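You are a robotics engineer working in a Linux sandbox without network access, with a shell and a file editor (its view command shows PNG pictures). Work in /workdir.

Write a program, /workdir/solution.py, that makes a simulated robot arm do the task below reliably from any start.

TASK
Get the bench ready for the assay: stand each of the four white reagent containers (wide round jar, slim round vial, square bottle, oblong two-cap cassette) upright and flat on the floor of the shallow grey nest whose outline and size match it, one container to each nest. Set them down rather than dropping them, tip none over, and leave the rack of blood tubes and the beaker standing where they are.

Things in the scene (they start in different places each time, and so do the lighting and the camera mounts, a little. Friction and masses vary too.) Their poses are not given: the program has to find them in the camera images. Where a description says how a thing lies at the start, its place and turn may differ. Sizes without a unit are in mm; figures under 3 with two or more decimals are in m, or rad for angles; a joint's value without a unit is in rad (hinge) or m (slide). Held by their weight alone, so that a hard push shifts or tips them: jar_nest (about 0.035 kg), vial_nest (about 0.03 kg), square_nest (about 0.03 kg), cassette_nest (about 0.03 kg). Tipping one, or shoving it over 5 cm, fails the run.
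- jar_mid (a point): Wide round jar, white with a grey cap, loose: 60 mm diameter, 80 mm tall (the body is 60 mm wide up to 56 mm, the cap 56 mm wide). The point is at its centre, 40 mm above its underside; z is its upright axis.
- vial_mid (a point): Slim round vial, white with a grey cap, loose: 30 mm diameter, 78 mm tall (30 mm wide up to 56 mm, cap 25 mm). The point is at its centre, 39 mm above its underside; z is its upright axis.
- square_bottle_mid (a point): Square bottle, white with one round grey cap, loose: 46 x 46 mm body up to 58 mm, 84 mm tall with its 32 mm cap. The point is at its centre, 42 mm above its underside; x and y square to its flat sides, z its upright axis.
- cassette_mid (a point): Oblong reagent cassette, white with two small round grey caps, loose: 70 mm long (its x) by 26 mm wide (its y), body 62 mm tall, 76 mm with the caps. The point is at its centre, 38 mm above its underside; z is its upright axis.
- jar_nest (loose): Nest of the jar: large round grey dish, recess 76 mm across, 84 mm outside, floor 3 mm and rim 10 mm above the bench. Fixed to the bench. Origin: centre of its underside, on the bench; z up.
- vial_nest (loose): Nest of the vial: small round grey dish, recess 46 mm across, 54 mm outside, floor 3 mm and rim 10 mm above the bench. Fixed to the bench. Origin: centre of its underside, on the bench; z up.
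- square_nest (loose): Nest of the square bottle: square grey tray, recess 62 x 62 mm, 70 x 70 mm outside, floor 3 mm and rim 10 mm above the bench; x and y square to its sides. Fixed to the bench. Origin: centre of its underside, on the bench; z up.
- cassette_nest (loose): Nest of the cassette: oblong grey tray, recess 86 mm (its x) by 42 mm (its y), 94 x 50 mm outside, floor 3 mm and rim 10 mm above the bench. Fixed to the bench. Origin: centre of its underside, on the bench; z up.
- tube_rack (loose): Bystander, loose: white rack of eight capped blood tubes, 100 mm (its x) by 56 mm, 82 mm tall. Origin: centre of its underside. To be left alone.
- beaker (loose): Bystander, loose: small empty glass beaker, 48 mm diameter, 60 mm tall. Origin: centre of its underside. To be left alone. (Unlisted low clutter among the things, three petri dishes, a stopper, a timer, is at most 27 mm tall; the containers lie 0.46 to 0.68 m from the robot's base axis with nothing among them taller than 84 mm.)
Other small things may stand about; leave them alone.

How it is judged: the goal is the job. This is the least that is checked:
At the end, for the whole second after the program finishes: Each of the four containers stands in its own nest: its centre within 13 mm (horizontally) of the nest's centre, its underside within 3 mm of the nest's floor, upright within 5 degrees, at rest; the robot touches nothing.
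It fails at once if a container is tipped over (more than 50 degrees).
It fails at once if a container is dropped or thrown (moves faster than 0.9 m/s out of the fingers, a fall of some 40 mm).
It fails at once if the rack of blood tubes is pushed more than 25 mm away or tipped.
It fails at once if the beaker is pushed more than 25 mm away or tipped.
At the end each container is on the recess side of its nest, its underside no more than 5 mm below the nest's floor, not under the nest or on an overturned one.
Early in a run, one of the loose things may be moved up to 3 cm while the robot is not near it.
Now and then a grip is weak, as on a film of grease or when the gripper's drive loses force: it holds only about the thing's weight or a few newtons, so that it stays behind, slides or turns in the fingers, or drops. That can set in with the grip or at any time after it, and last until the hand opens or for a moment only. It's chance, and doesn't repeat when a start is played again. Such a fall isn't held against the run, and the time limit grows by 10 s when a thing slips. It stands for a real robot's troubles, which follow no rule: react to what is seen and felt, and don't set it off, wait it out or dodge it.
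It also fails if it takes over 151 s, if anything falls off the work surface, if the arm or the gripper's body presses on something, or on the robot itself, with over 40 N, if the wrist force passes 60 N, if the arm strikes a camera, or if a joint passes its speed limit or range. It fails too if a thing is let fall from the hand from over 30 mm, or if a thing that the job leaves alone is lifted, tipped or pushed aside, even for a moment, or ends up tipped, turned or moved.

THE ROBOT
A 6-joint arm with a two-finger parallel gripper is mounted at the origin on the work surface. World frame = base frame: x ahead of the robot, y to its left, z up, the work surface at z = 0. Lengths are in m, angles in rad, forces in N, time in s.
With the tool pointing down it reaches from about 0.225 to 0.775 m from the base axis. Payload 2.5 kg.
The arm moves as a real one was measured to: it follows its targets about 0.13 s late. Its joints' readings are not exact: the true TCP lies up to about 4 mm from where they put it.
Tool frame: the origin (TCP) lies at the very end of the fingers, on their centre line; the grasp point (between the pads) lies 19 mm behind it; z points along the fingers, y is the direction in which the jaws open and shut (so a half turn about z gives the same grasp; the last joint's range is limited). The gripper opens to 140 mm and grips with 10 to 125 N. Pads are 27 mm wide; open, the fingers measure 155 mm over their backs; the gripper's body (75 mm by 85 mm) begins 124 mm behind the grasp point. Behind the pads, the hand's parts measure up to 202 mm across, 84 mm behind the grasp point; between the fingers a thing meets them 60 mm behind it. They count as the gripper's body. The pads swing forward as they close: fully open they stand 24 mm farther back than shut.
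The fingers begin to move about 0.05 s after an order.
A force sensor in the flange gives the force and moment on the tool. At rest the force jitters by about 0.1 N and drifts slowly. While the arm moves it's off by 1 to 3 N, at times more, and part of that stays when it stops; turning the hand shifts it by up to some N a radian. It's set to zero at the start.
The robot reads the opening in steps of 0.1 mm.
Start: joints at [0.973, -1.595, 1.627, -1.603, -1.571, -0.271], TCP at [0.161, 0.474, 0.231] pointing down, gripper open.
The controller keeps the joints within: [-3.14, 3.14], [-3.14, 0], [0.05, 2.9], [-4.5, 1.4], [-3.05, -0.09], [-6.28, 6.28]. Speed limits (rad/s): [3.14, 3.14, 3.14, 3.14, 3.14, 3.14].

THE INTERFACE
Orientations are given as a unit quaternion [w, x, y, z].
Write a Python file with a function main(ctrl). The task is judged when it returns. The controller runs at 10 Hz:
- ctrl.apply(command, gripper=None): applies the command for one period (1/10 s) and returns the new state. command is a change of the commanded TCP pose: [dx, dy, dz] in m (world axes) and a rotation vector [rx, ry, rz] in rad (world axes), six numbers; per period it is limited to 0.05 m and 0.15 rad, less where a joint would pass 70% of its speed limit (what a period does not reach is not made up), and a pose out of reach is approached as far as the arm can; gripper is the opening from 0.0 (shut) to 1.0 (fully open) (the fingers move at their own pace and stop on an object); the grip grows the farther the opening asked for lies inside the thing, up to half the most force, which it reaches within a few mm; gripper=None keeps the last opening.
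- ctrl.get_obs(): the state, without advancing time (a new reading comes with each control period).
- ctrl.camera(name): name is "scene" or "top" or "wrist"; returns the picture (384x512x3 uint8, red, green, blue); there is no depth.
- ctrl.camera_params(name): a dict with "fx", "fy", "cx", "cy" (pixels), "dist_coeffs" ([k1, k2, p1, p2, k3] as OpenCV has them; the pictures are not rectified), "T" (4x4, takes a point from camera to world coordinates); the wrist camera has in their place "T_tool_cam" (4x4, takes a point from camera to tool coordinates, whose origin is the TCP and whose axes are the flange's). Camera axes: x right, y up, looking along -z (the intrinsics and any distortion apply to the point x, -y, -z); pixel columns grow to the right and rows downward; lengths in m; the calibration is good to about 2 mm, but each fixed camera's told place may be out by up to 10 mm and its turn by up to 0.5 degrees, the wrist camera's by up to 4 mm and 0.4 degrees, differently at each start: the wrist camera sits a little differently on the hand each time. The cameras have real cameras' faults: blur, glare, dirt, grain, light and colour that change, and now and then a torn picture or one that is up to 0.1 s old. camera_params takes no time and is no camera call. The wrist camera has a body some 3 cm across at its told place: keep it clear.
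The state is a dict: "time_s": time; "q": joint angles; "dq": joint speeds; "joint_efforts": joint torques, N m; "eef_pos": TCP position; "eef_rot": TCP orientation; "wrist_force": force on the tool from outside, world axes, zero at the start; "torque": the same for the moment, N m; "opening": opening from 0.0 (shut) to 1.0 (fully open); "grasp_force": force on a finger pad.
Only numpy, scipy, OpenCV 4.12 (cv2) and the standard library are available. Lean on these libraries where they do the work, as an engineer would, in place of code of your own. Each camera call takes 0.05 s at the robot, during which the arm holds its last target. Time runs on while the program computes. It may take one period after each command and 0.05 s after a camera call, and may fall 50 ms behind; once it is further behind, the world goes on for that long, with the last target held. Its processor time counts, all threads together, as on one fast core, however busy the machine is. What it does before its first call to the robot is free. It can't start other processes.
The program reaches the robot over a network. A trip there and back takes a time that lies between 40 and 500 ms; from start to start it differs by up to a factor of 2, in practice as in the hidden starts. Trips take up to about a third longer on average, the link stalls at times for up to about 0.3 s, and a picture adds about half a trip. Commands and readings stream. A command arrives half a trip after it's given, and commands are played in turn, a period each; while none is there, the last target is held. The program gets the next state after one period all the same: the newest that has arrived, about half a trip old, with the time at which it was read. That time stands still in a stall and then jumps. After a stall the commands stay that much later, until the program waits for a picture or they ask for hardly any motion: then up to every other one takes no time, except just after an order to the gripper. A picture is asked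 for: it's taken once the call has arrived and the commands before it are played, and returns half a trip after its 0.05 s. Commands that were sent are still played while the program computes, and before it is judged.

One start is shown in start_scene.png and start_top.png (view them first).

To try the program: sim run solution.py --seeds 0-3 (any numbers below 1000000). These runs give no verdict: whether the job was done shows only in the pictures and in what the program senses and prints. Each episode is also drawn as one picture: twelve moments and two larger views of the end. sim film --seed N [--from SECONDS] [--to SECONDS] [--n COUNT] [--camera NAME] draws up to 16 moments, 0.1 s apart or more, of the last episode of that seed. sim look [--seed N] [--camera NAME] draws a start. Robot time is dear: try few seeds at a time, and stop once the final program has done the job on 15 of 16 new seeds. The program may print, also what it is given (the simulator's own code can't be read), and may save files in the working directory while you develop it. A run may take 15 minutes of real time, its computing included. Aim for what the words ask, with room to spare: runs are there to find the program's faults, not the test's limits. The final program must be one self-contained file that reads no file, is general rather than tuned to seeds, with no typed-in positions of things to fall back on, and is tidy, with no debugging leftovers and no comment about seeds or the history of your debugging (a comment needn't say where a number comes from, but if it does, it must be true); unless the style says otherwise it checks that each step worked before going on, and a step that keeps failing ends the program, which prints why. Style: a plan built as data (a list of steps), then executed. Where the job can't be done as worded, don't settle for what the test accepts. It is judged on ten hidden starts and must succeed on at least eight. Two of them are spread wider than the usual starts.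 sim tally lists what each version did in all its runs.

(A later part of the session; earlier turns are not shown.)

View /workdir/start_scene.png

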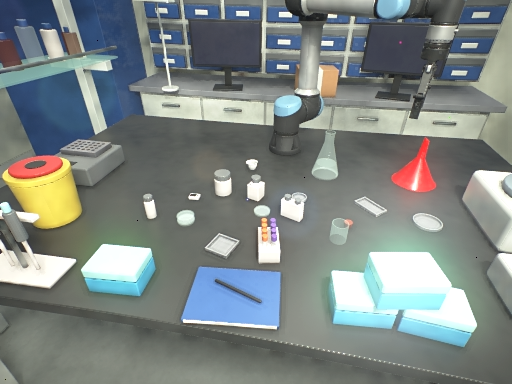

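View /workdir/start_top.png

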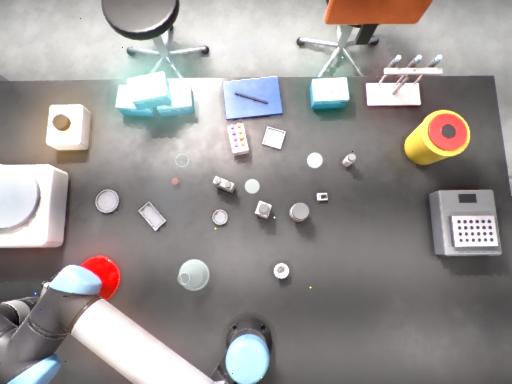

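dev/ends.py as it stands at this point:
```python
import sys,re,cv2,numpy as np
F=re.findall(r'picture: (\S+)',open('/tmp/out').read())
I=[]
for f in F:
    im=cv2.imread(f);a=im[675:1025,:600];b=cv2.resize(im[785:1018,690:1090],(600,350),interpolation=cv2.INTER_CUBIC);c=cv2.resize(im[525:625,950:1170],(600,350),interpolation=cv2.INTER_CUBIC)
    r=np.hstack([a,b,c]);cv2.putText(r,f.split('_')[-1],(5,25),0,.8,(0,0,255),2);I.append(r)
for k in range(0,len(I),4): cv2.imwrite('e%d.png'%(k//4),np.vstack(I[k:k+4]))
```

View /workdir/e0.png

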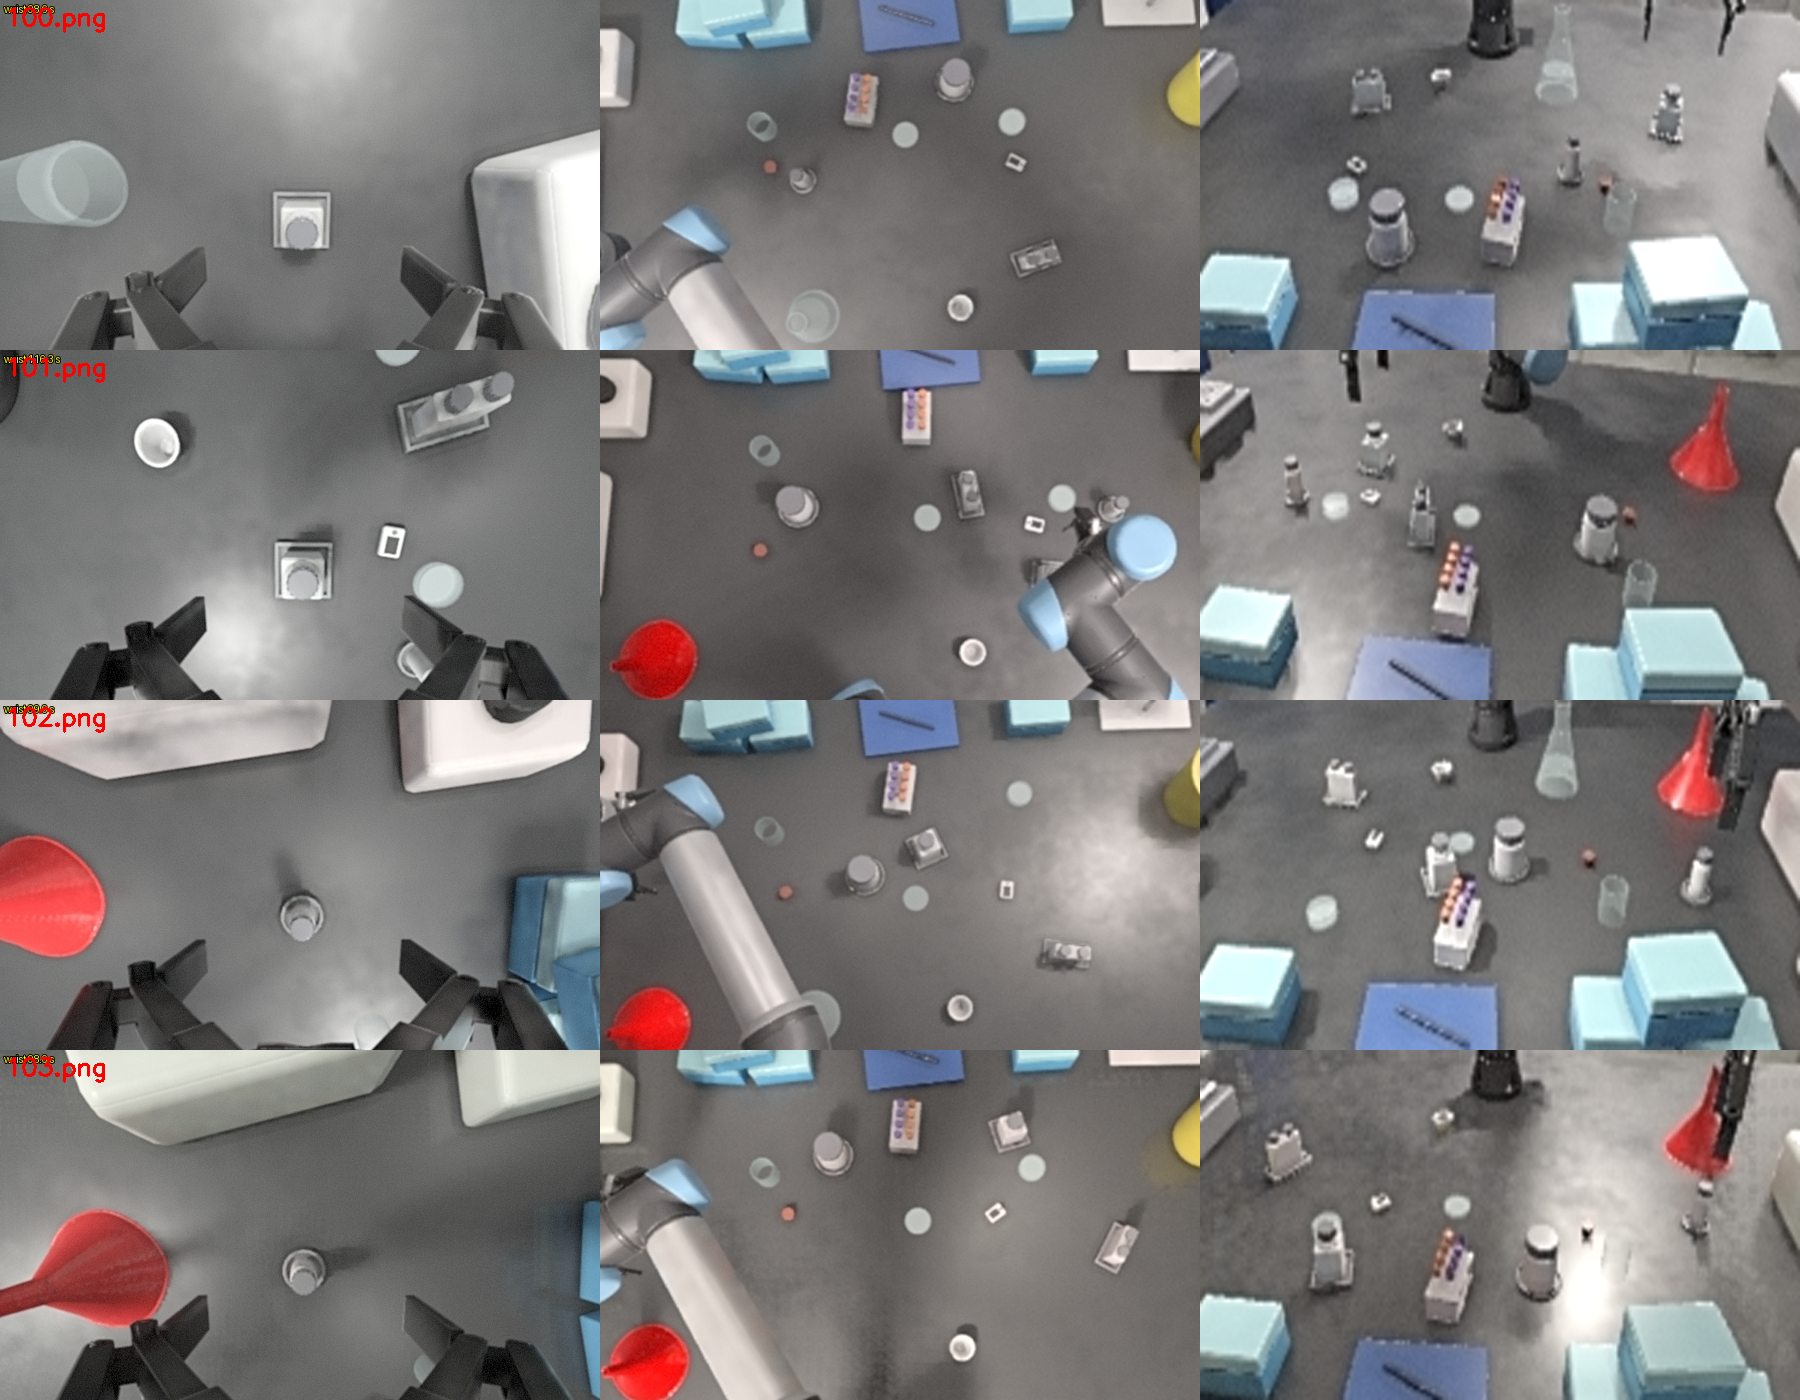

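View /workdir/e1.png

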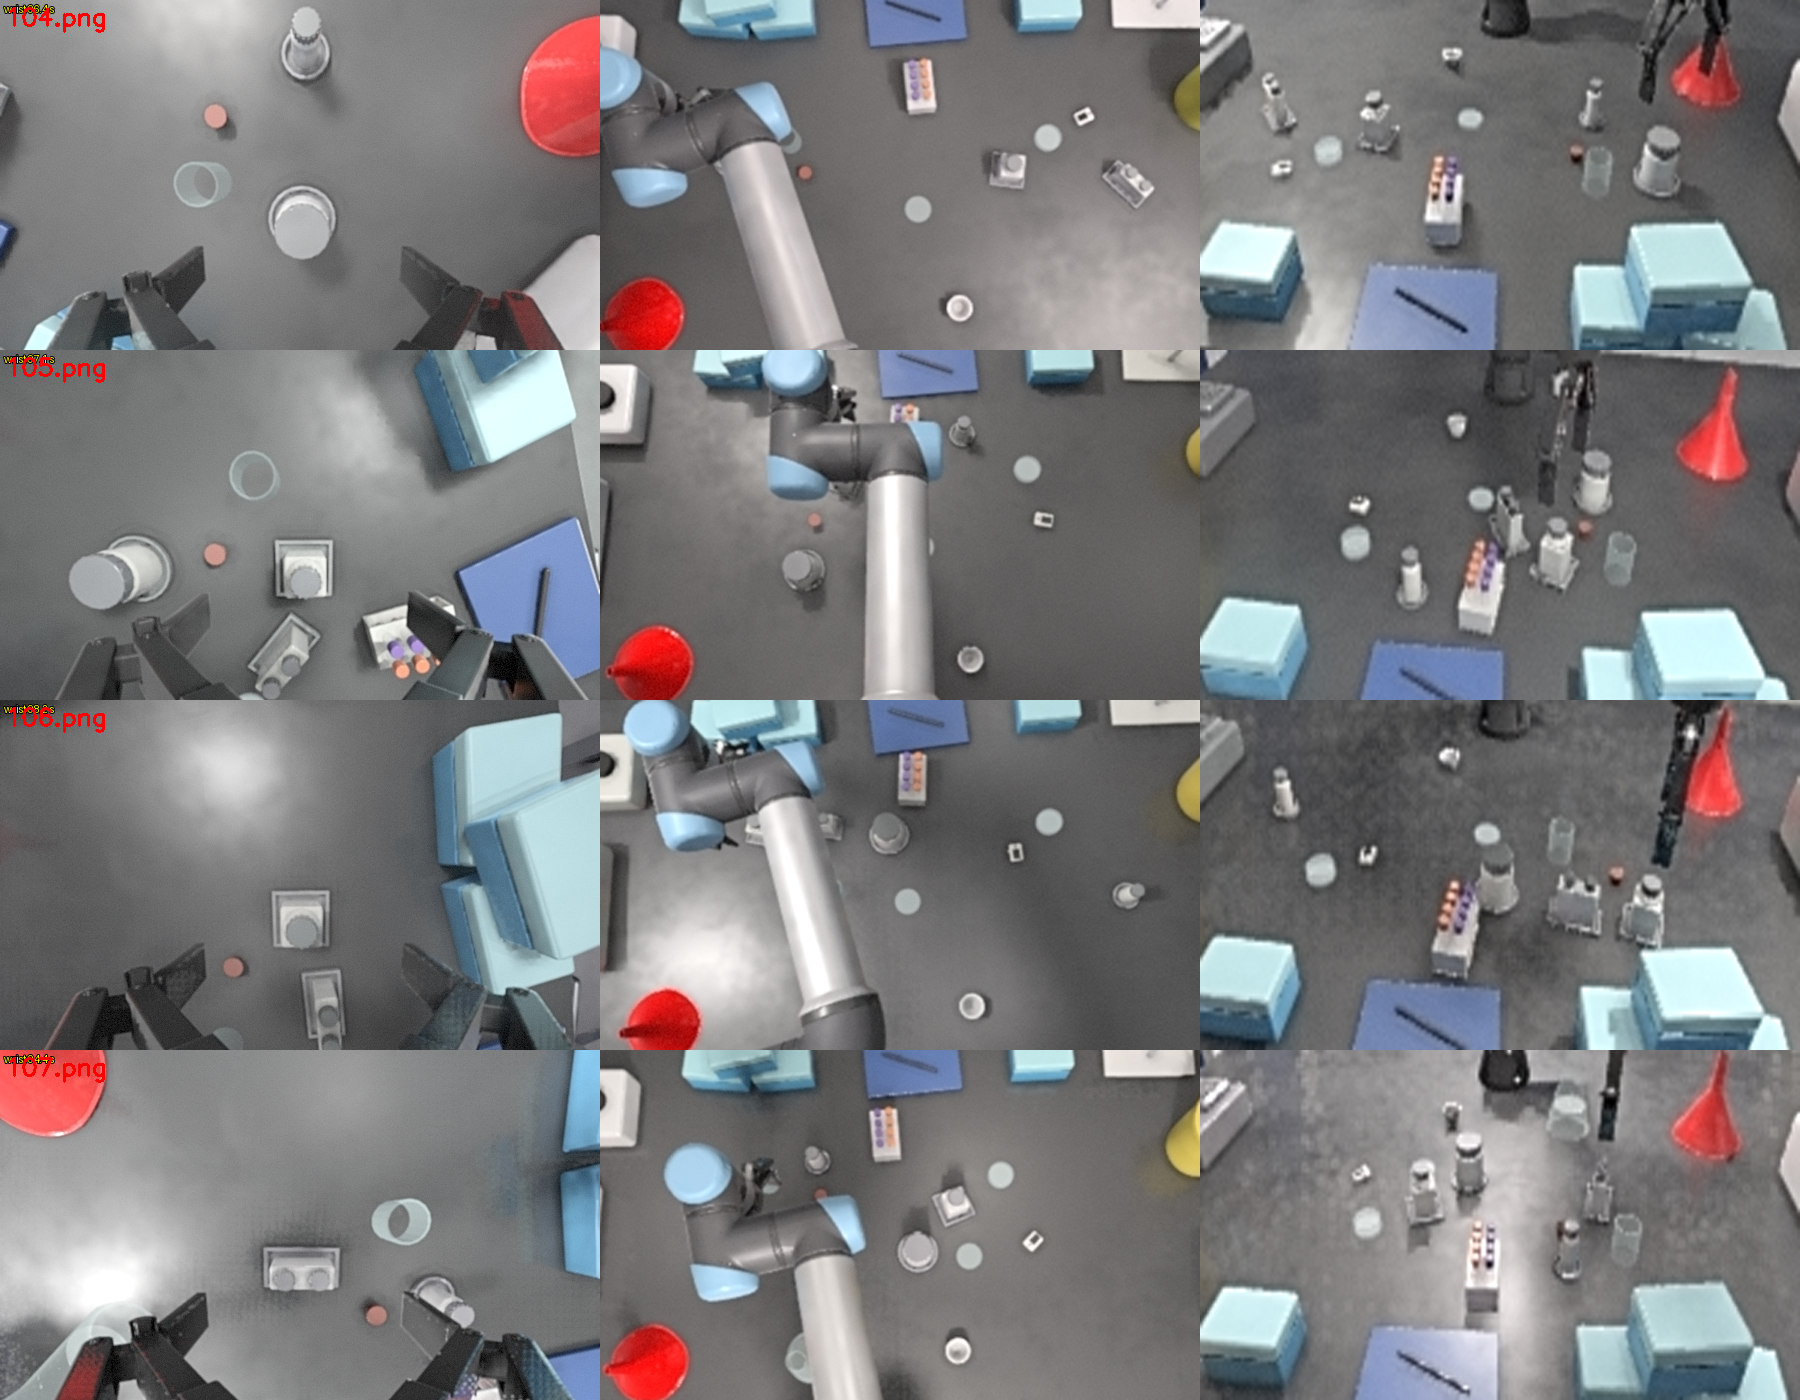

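```bash
cd /workdir; python3 - <<'E'
import re,cv2,numpy as np
F=re.findall(r'picture: (\S+)',open('/tmp/outA').read())
R=[]
for f in (F[0],F[7]):
    im=cv2.imread(f);R.append(np.hstack([cv2.resize(im[y+45:y+165,x+100:x+270],None,fx=3,fy=3,interpolation=cv2.INTER_CUBIC) for x,y in((0,0),(600,225),(900,450))]))
cv2.imwrite('m.png',np.vstack(R))
E
```

View /workdir/m.png

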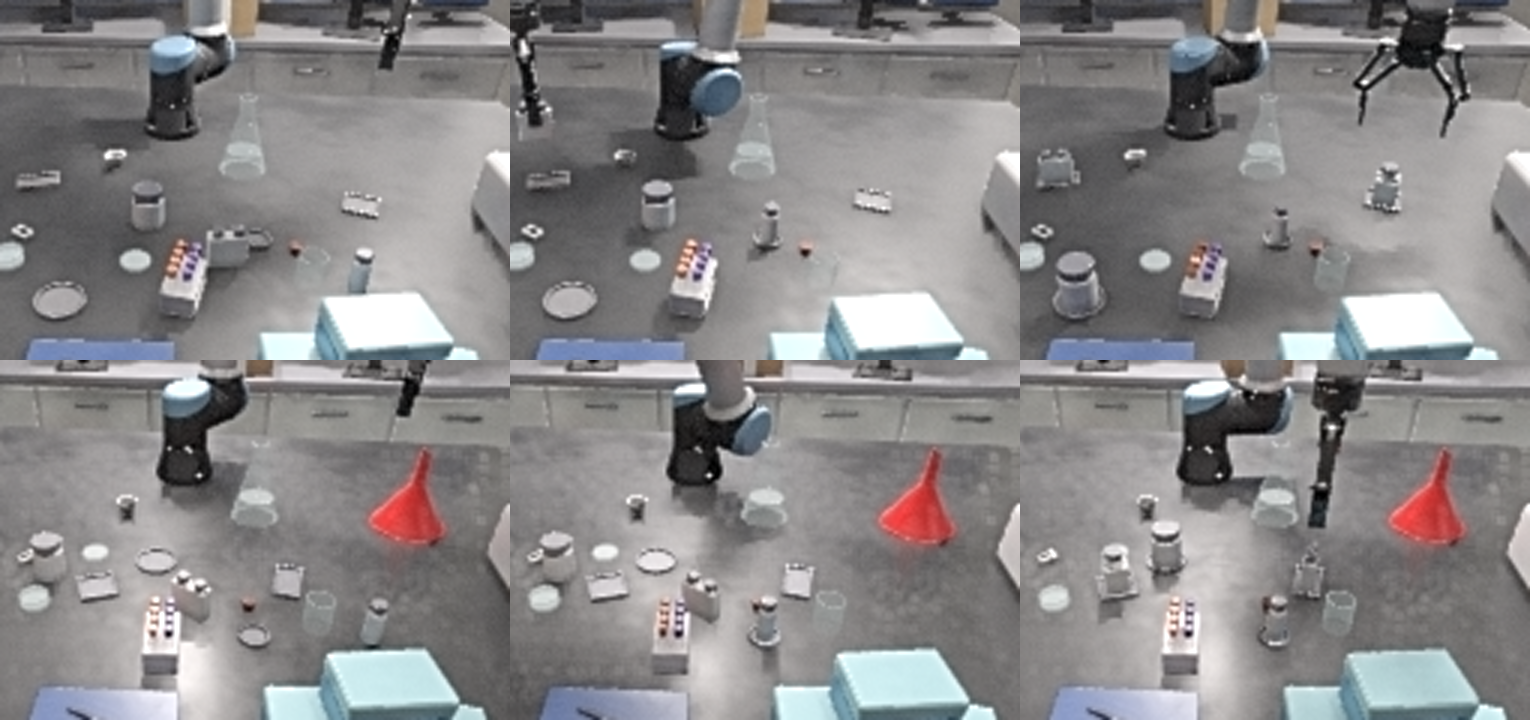

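```bash
cd /workdir; sim run solution.py --seeds 108-115 > /tmp/out; grep -v -e printed -e picture /tmp/out; python3 dev/ends.py; sim tally
```

View /workdir/e0.png

View /workdir/e1.png

```text
seed 108: ran (99.49 s, 9.54 s of it while the program computed)
  peaks (forces smoothed over 0.04 s; joint_speed as a share of its limit): {'wrist_N': 26.64, 'joint_speed': 0.41}
      44.6 s  the vial stands in its nest, 0.6 mm from the middle
      60.9 s  the jar stands in its nest, 1.5 mm from the middle
      79.9 s  the cassette stands in its nest, 1.1 mm from the middle
      98.2 s  the square bottle stands in its nest, 0.6 mm from the middle
      98.2 s  all four containers stand in their nests
seed 109: ran (104.47 s, 9.61 s of it while the program computed)
  peaks (forces smoothed over 0.04 s; joint_speed as a share of its limit): {'wrist_N': 26.03, 'joint_speed': 0.44}
      45.1 s  the vial stands in its nest, 0.2 mm from the middle
      64.9 s  the square bottle stands in its nest, 0.9 mm from the middle
      82.7 s  the jar stands in its nest, 1.4 mm from the middle
     103.1 s  the cassette stands in its nest, 0.5 mm from the middle
     103.1 s  all four containers stand in their nests
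seed 110: ran (102.3 s, 9.76 s of it while the program computed)
  peaks (forces smoothed over 0.04 s; joint_speed as a share of its limit): {'wrist_N': 17.97, 'joint_speed': 0.45}
      44.7 s  the vial stands in its nest, 1.6 mm from the middle
      63.8 s  the cassette stands in its nest, 0.4 mm from the middle
      81.4 s  the jar stands in its nest, 1.0 mm from the middle
     101.0 s  the square bottle stands in its nest, 0.2 mm from the middle
     101.0 s  all four containers stand in their nests
seed 111: ran (97.71 s, 9.48 s of it while the program computed)
  peaks (forces smoothed over 0.04 s; joint_speed as a share of its limit): {'wrist_N': 16.77, 'joint_speed': 0.41}
      43.9 s  the square bottle stands in its nest, 0.7 mm from the middle
      61.0 s  the jar stands in its nest, 1.2 mm from the middle
      78.6 s  the vial stands in its nest, 0.8 mm from the middle
      96.3 s  the cassette stands in its nest, 0.3 mm from the middle
      96.3 s  all four containers stand in their nests
seed 112: ran (105.5 s, 9.58 s of it while the program computed)
  peaks (forces smoothed over 0.04 s; joint_speed as a share of its limit): {'wrist_N': 21.0, 'joint_speed': 0.44}
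      44.0 s  the vial stands in its nest, 0.0 mm from the middle
      49.3 s  no firm grip on the cassette; opening the hand
      51.2 s  no firm grip on the cassette; opening the hand
      51.8 s  grasp cassette: the fingers got no firm grip on the cassette
      68.5 s  the cassette stands in its nest, 0.3 mm from the middle
      73.6 s  no firm grip on the jar; opening the hand
      87.5 s  the jar stands in its nest, 1.8 mm from the middle
     104.2 s  the square bottle stands in its nest, 0.8 mm from the middle
     104.2 s  all four containers stand in their nests
seed 113: ran (100.62 s, 9.54 s of it while the program computed)
  peaks (forces smoothed over 0.04 s; joint_speed as a share of its limit): {'wrist_N': 22.59, 'joint_speed': 0.43}
      33.0 s  no firm grip on the square bottle; opening the hand
      45.6 s  the square bottle stands in its nest, 0.1 mm from the middle
      62.8 s  the jar stands in its nest, 0.5 mm from the middle
      82.1 s  the cassette stands in its nest, 0.8 mm from the middle
      99.3 s  the vial stands in its nest, 0.2 mm from the middle
      99.3 s  all four containers stand in their nests
seed 114: ran (96.89 s, 9.81 s of it while the program computed)
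  peaks (forces smoothed over 0.04 s; joint_speed as a share of its limit): {'wrist_N': 23.38, 'joint_speed': 0.42}
      43.3 s  the vial stands in its nest, 1.9 mm from the middle
      61.0 s  the cassette stands in its nest, 0.1 mm from the middle
      77.3 s  the square bottle stands in its nest, 0.7 mm from the middle
      82.2 s  no firm grip on the jar; opening the hand
      95.6 s  the jar stands in its nest, 0.9 mm from the middle
      95.6 s  all four containers stand in their nests
seed 115: ran (93.97 s, 9.55 s of it while the program computed)
  peaks (forces smoothed over 0.04 s; joint_speed as a share of its limit): {'wrist_N': 20.18, 'joint_speed': 0.44}
      42.1 s  the square bottle stands in its nest, 0.8 mm from the middle
      56.7 s  the vial stands in its nest, 3.1 mm from the middle
      75.5 s  the cassette stands in its nest, 0.5 mm from the middle
      80.4 s  no firm grip on the jar; opening the hand
      92.7 s  the jar stands in its nest, 0.3 mm from the middle
      92.7 s  all four containers stand in their nests
8 run
version 1, dev/collect.py: 1 runs, on seeds 0; peak wrist force 1 N, highest fall 0 mm, largest shift of a thing to be left alone 0 mm
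version 2, dev/collect.py: 5 runs, on seeds 1-5; peak wrist force 3 N, highest fall 0 mm, largest shift of a thing to be left alone 0 mm
version 3, dev/dbg.py: 1 runs, on seeds 0; peak wrist force 1 N, highest fall 0 mm, largest shift of a thing to be left alone 0 mm
version 4, dev/dbg.py: 1 runs, on seeds 0; peak wrist force 13 N, highest fall 0 mm, largest shift of a thing to be left alone 0 mm
version 5, dev/dbg.py: 4 runs, on seeds 10-13; peak wrist force 23 N, highest fall 0 mm, largest shift of a thing to be left alone 0 mm
version 6, dev/dbg.py: 6 runs, on seeds 20-25; peak wrist force 20 N, highest fall 0 mm, largest shift of a thing to be left alone 0 mm
version 7, dev/dbg.py: 6 runs, on seeds 30-35; peak wrist force 23 N, highest fall 0 mm, largest shift of a thing to be left alone 0 mm
version 8, solution.py as it stands: 16 runs, on seeds 100-115; peak wrist force 27 N, highest fall 0 mm, largest shift of a thing to be left alone 0 mm
```

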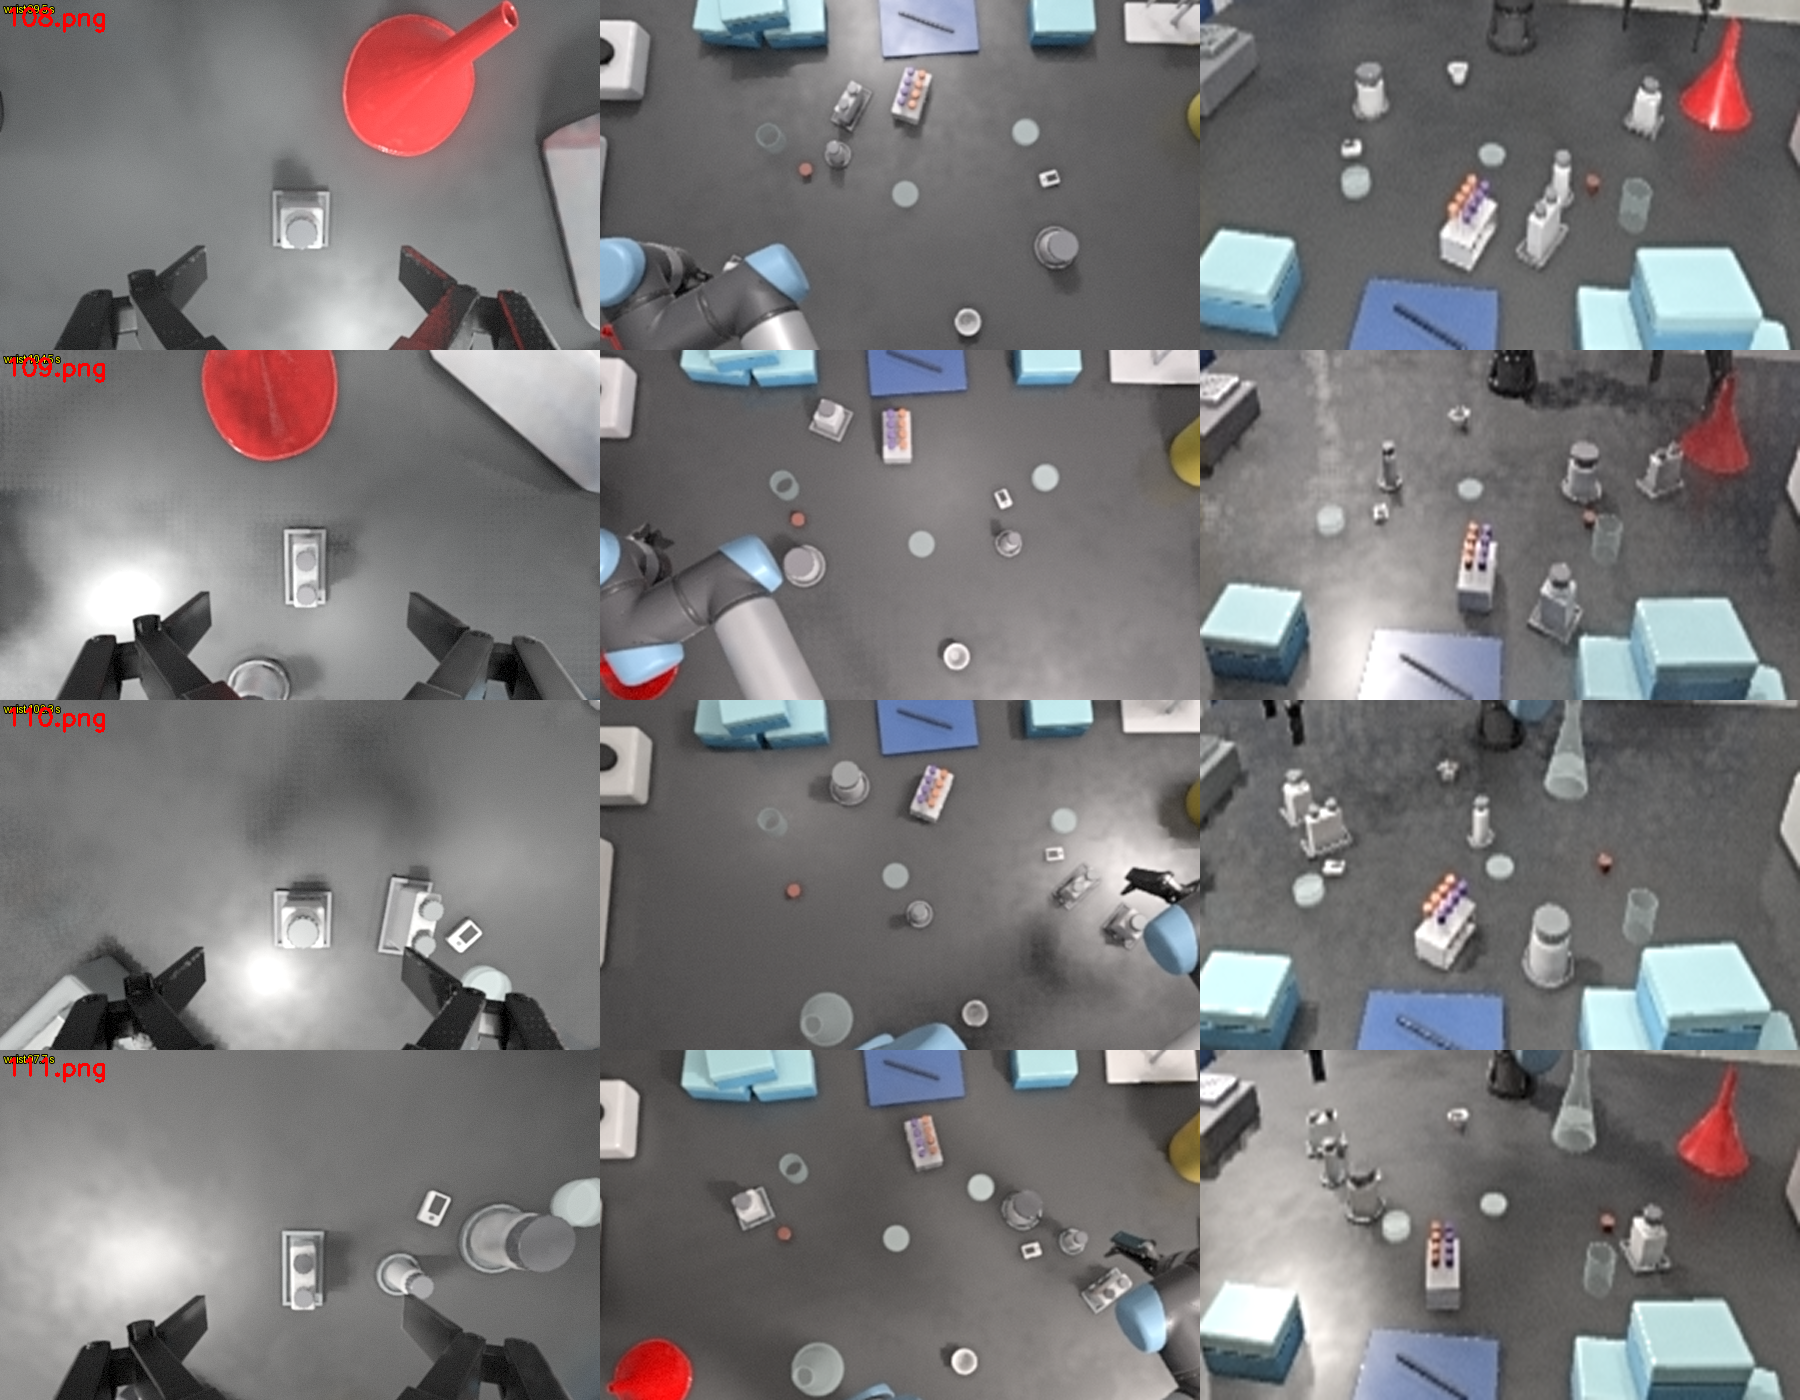

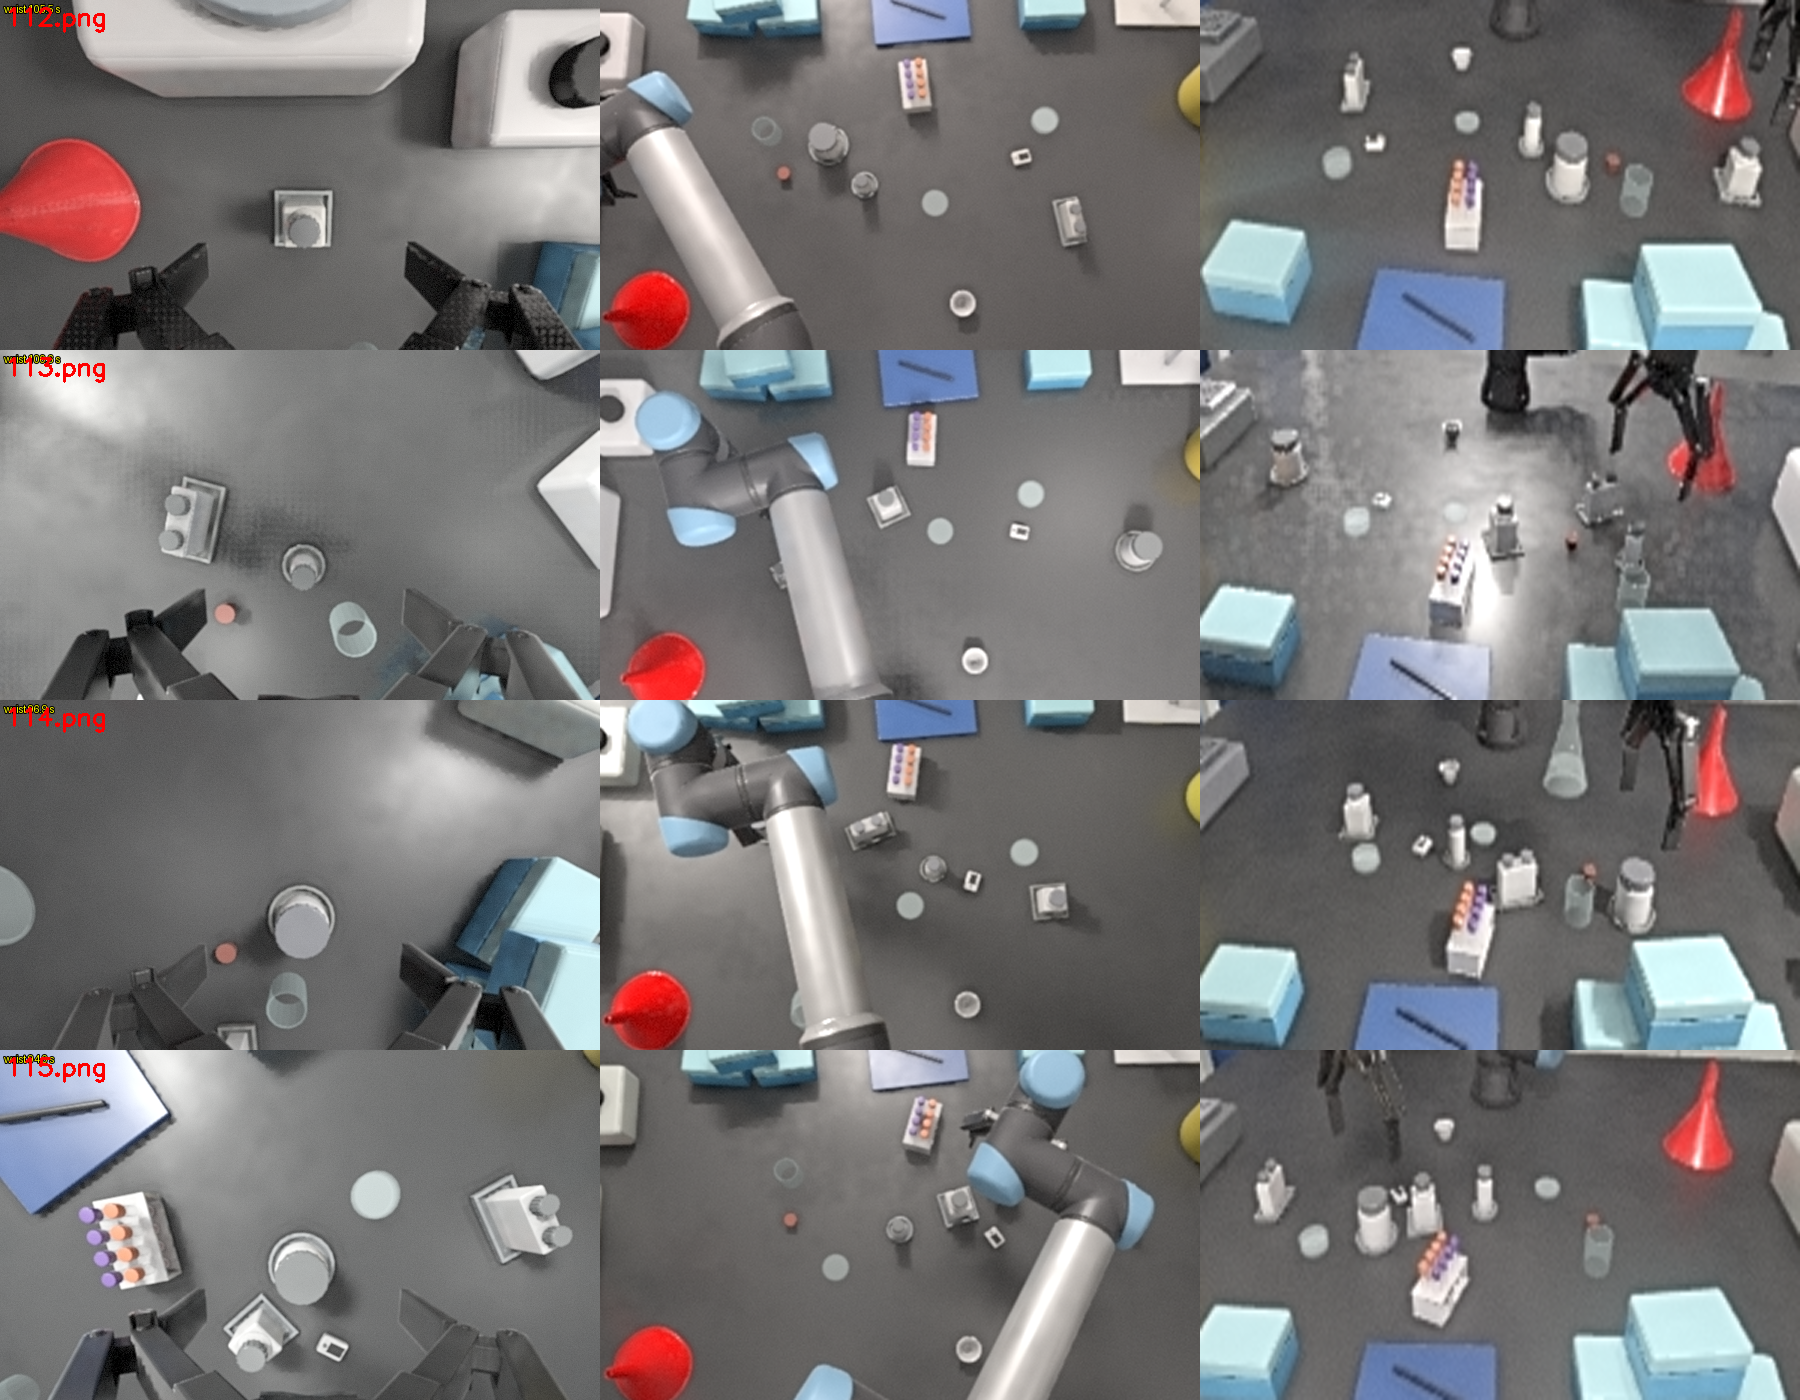

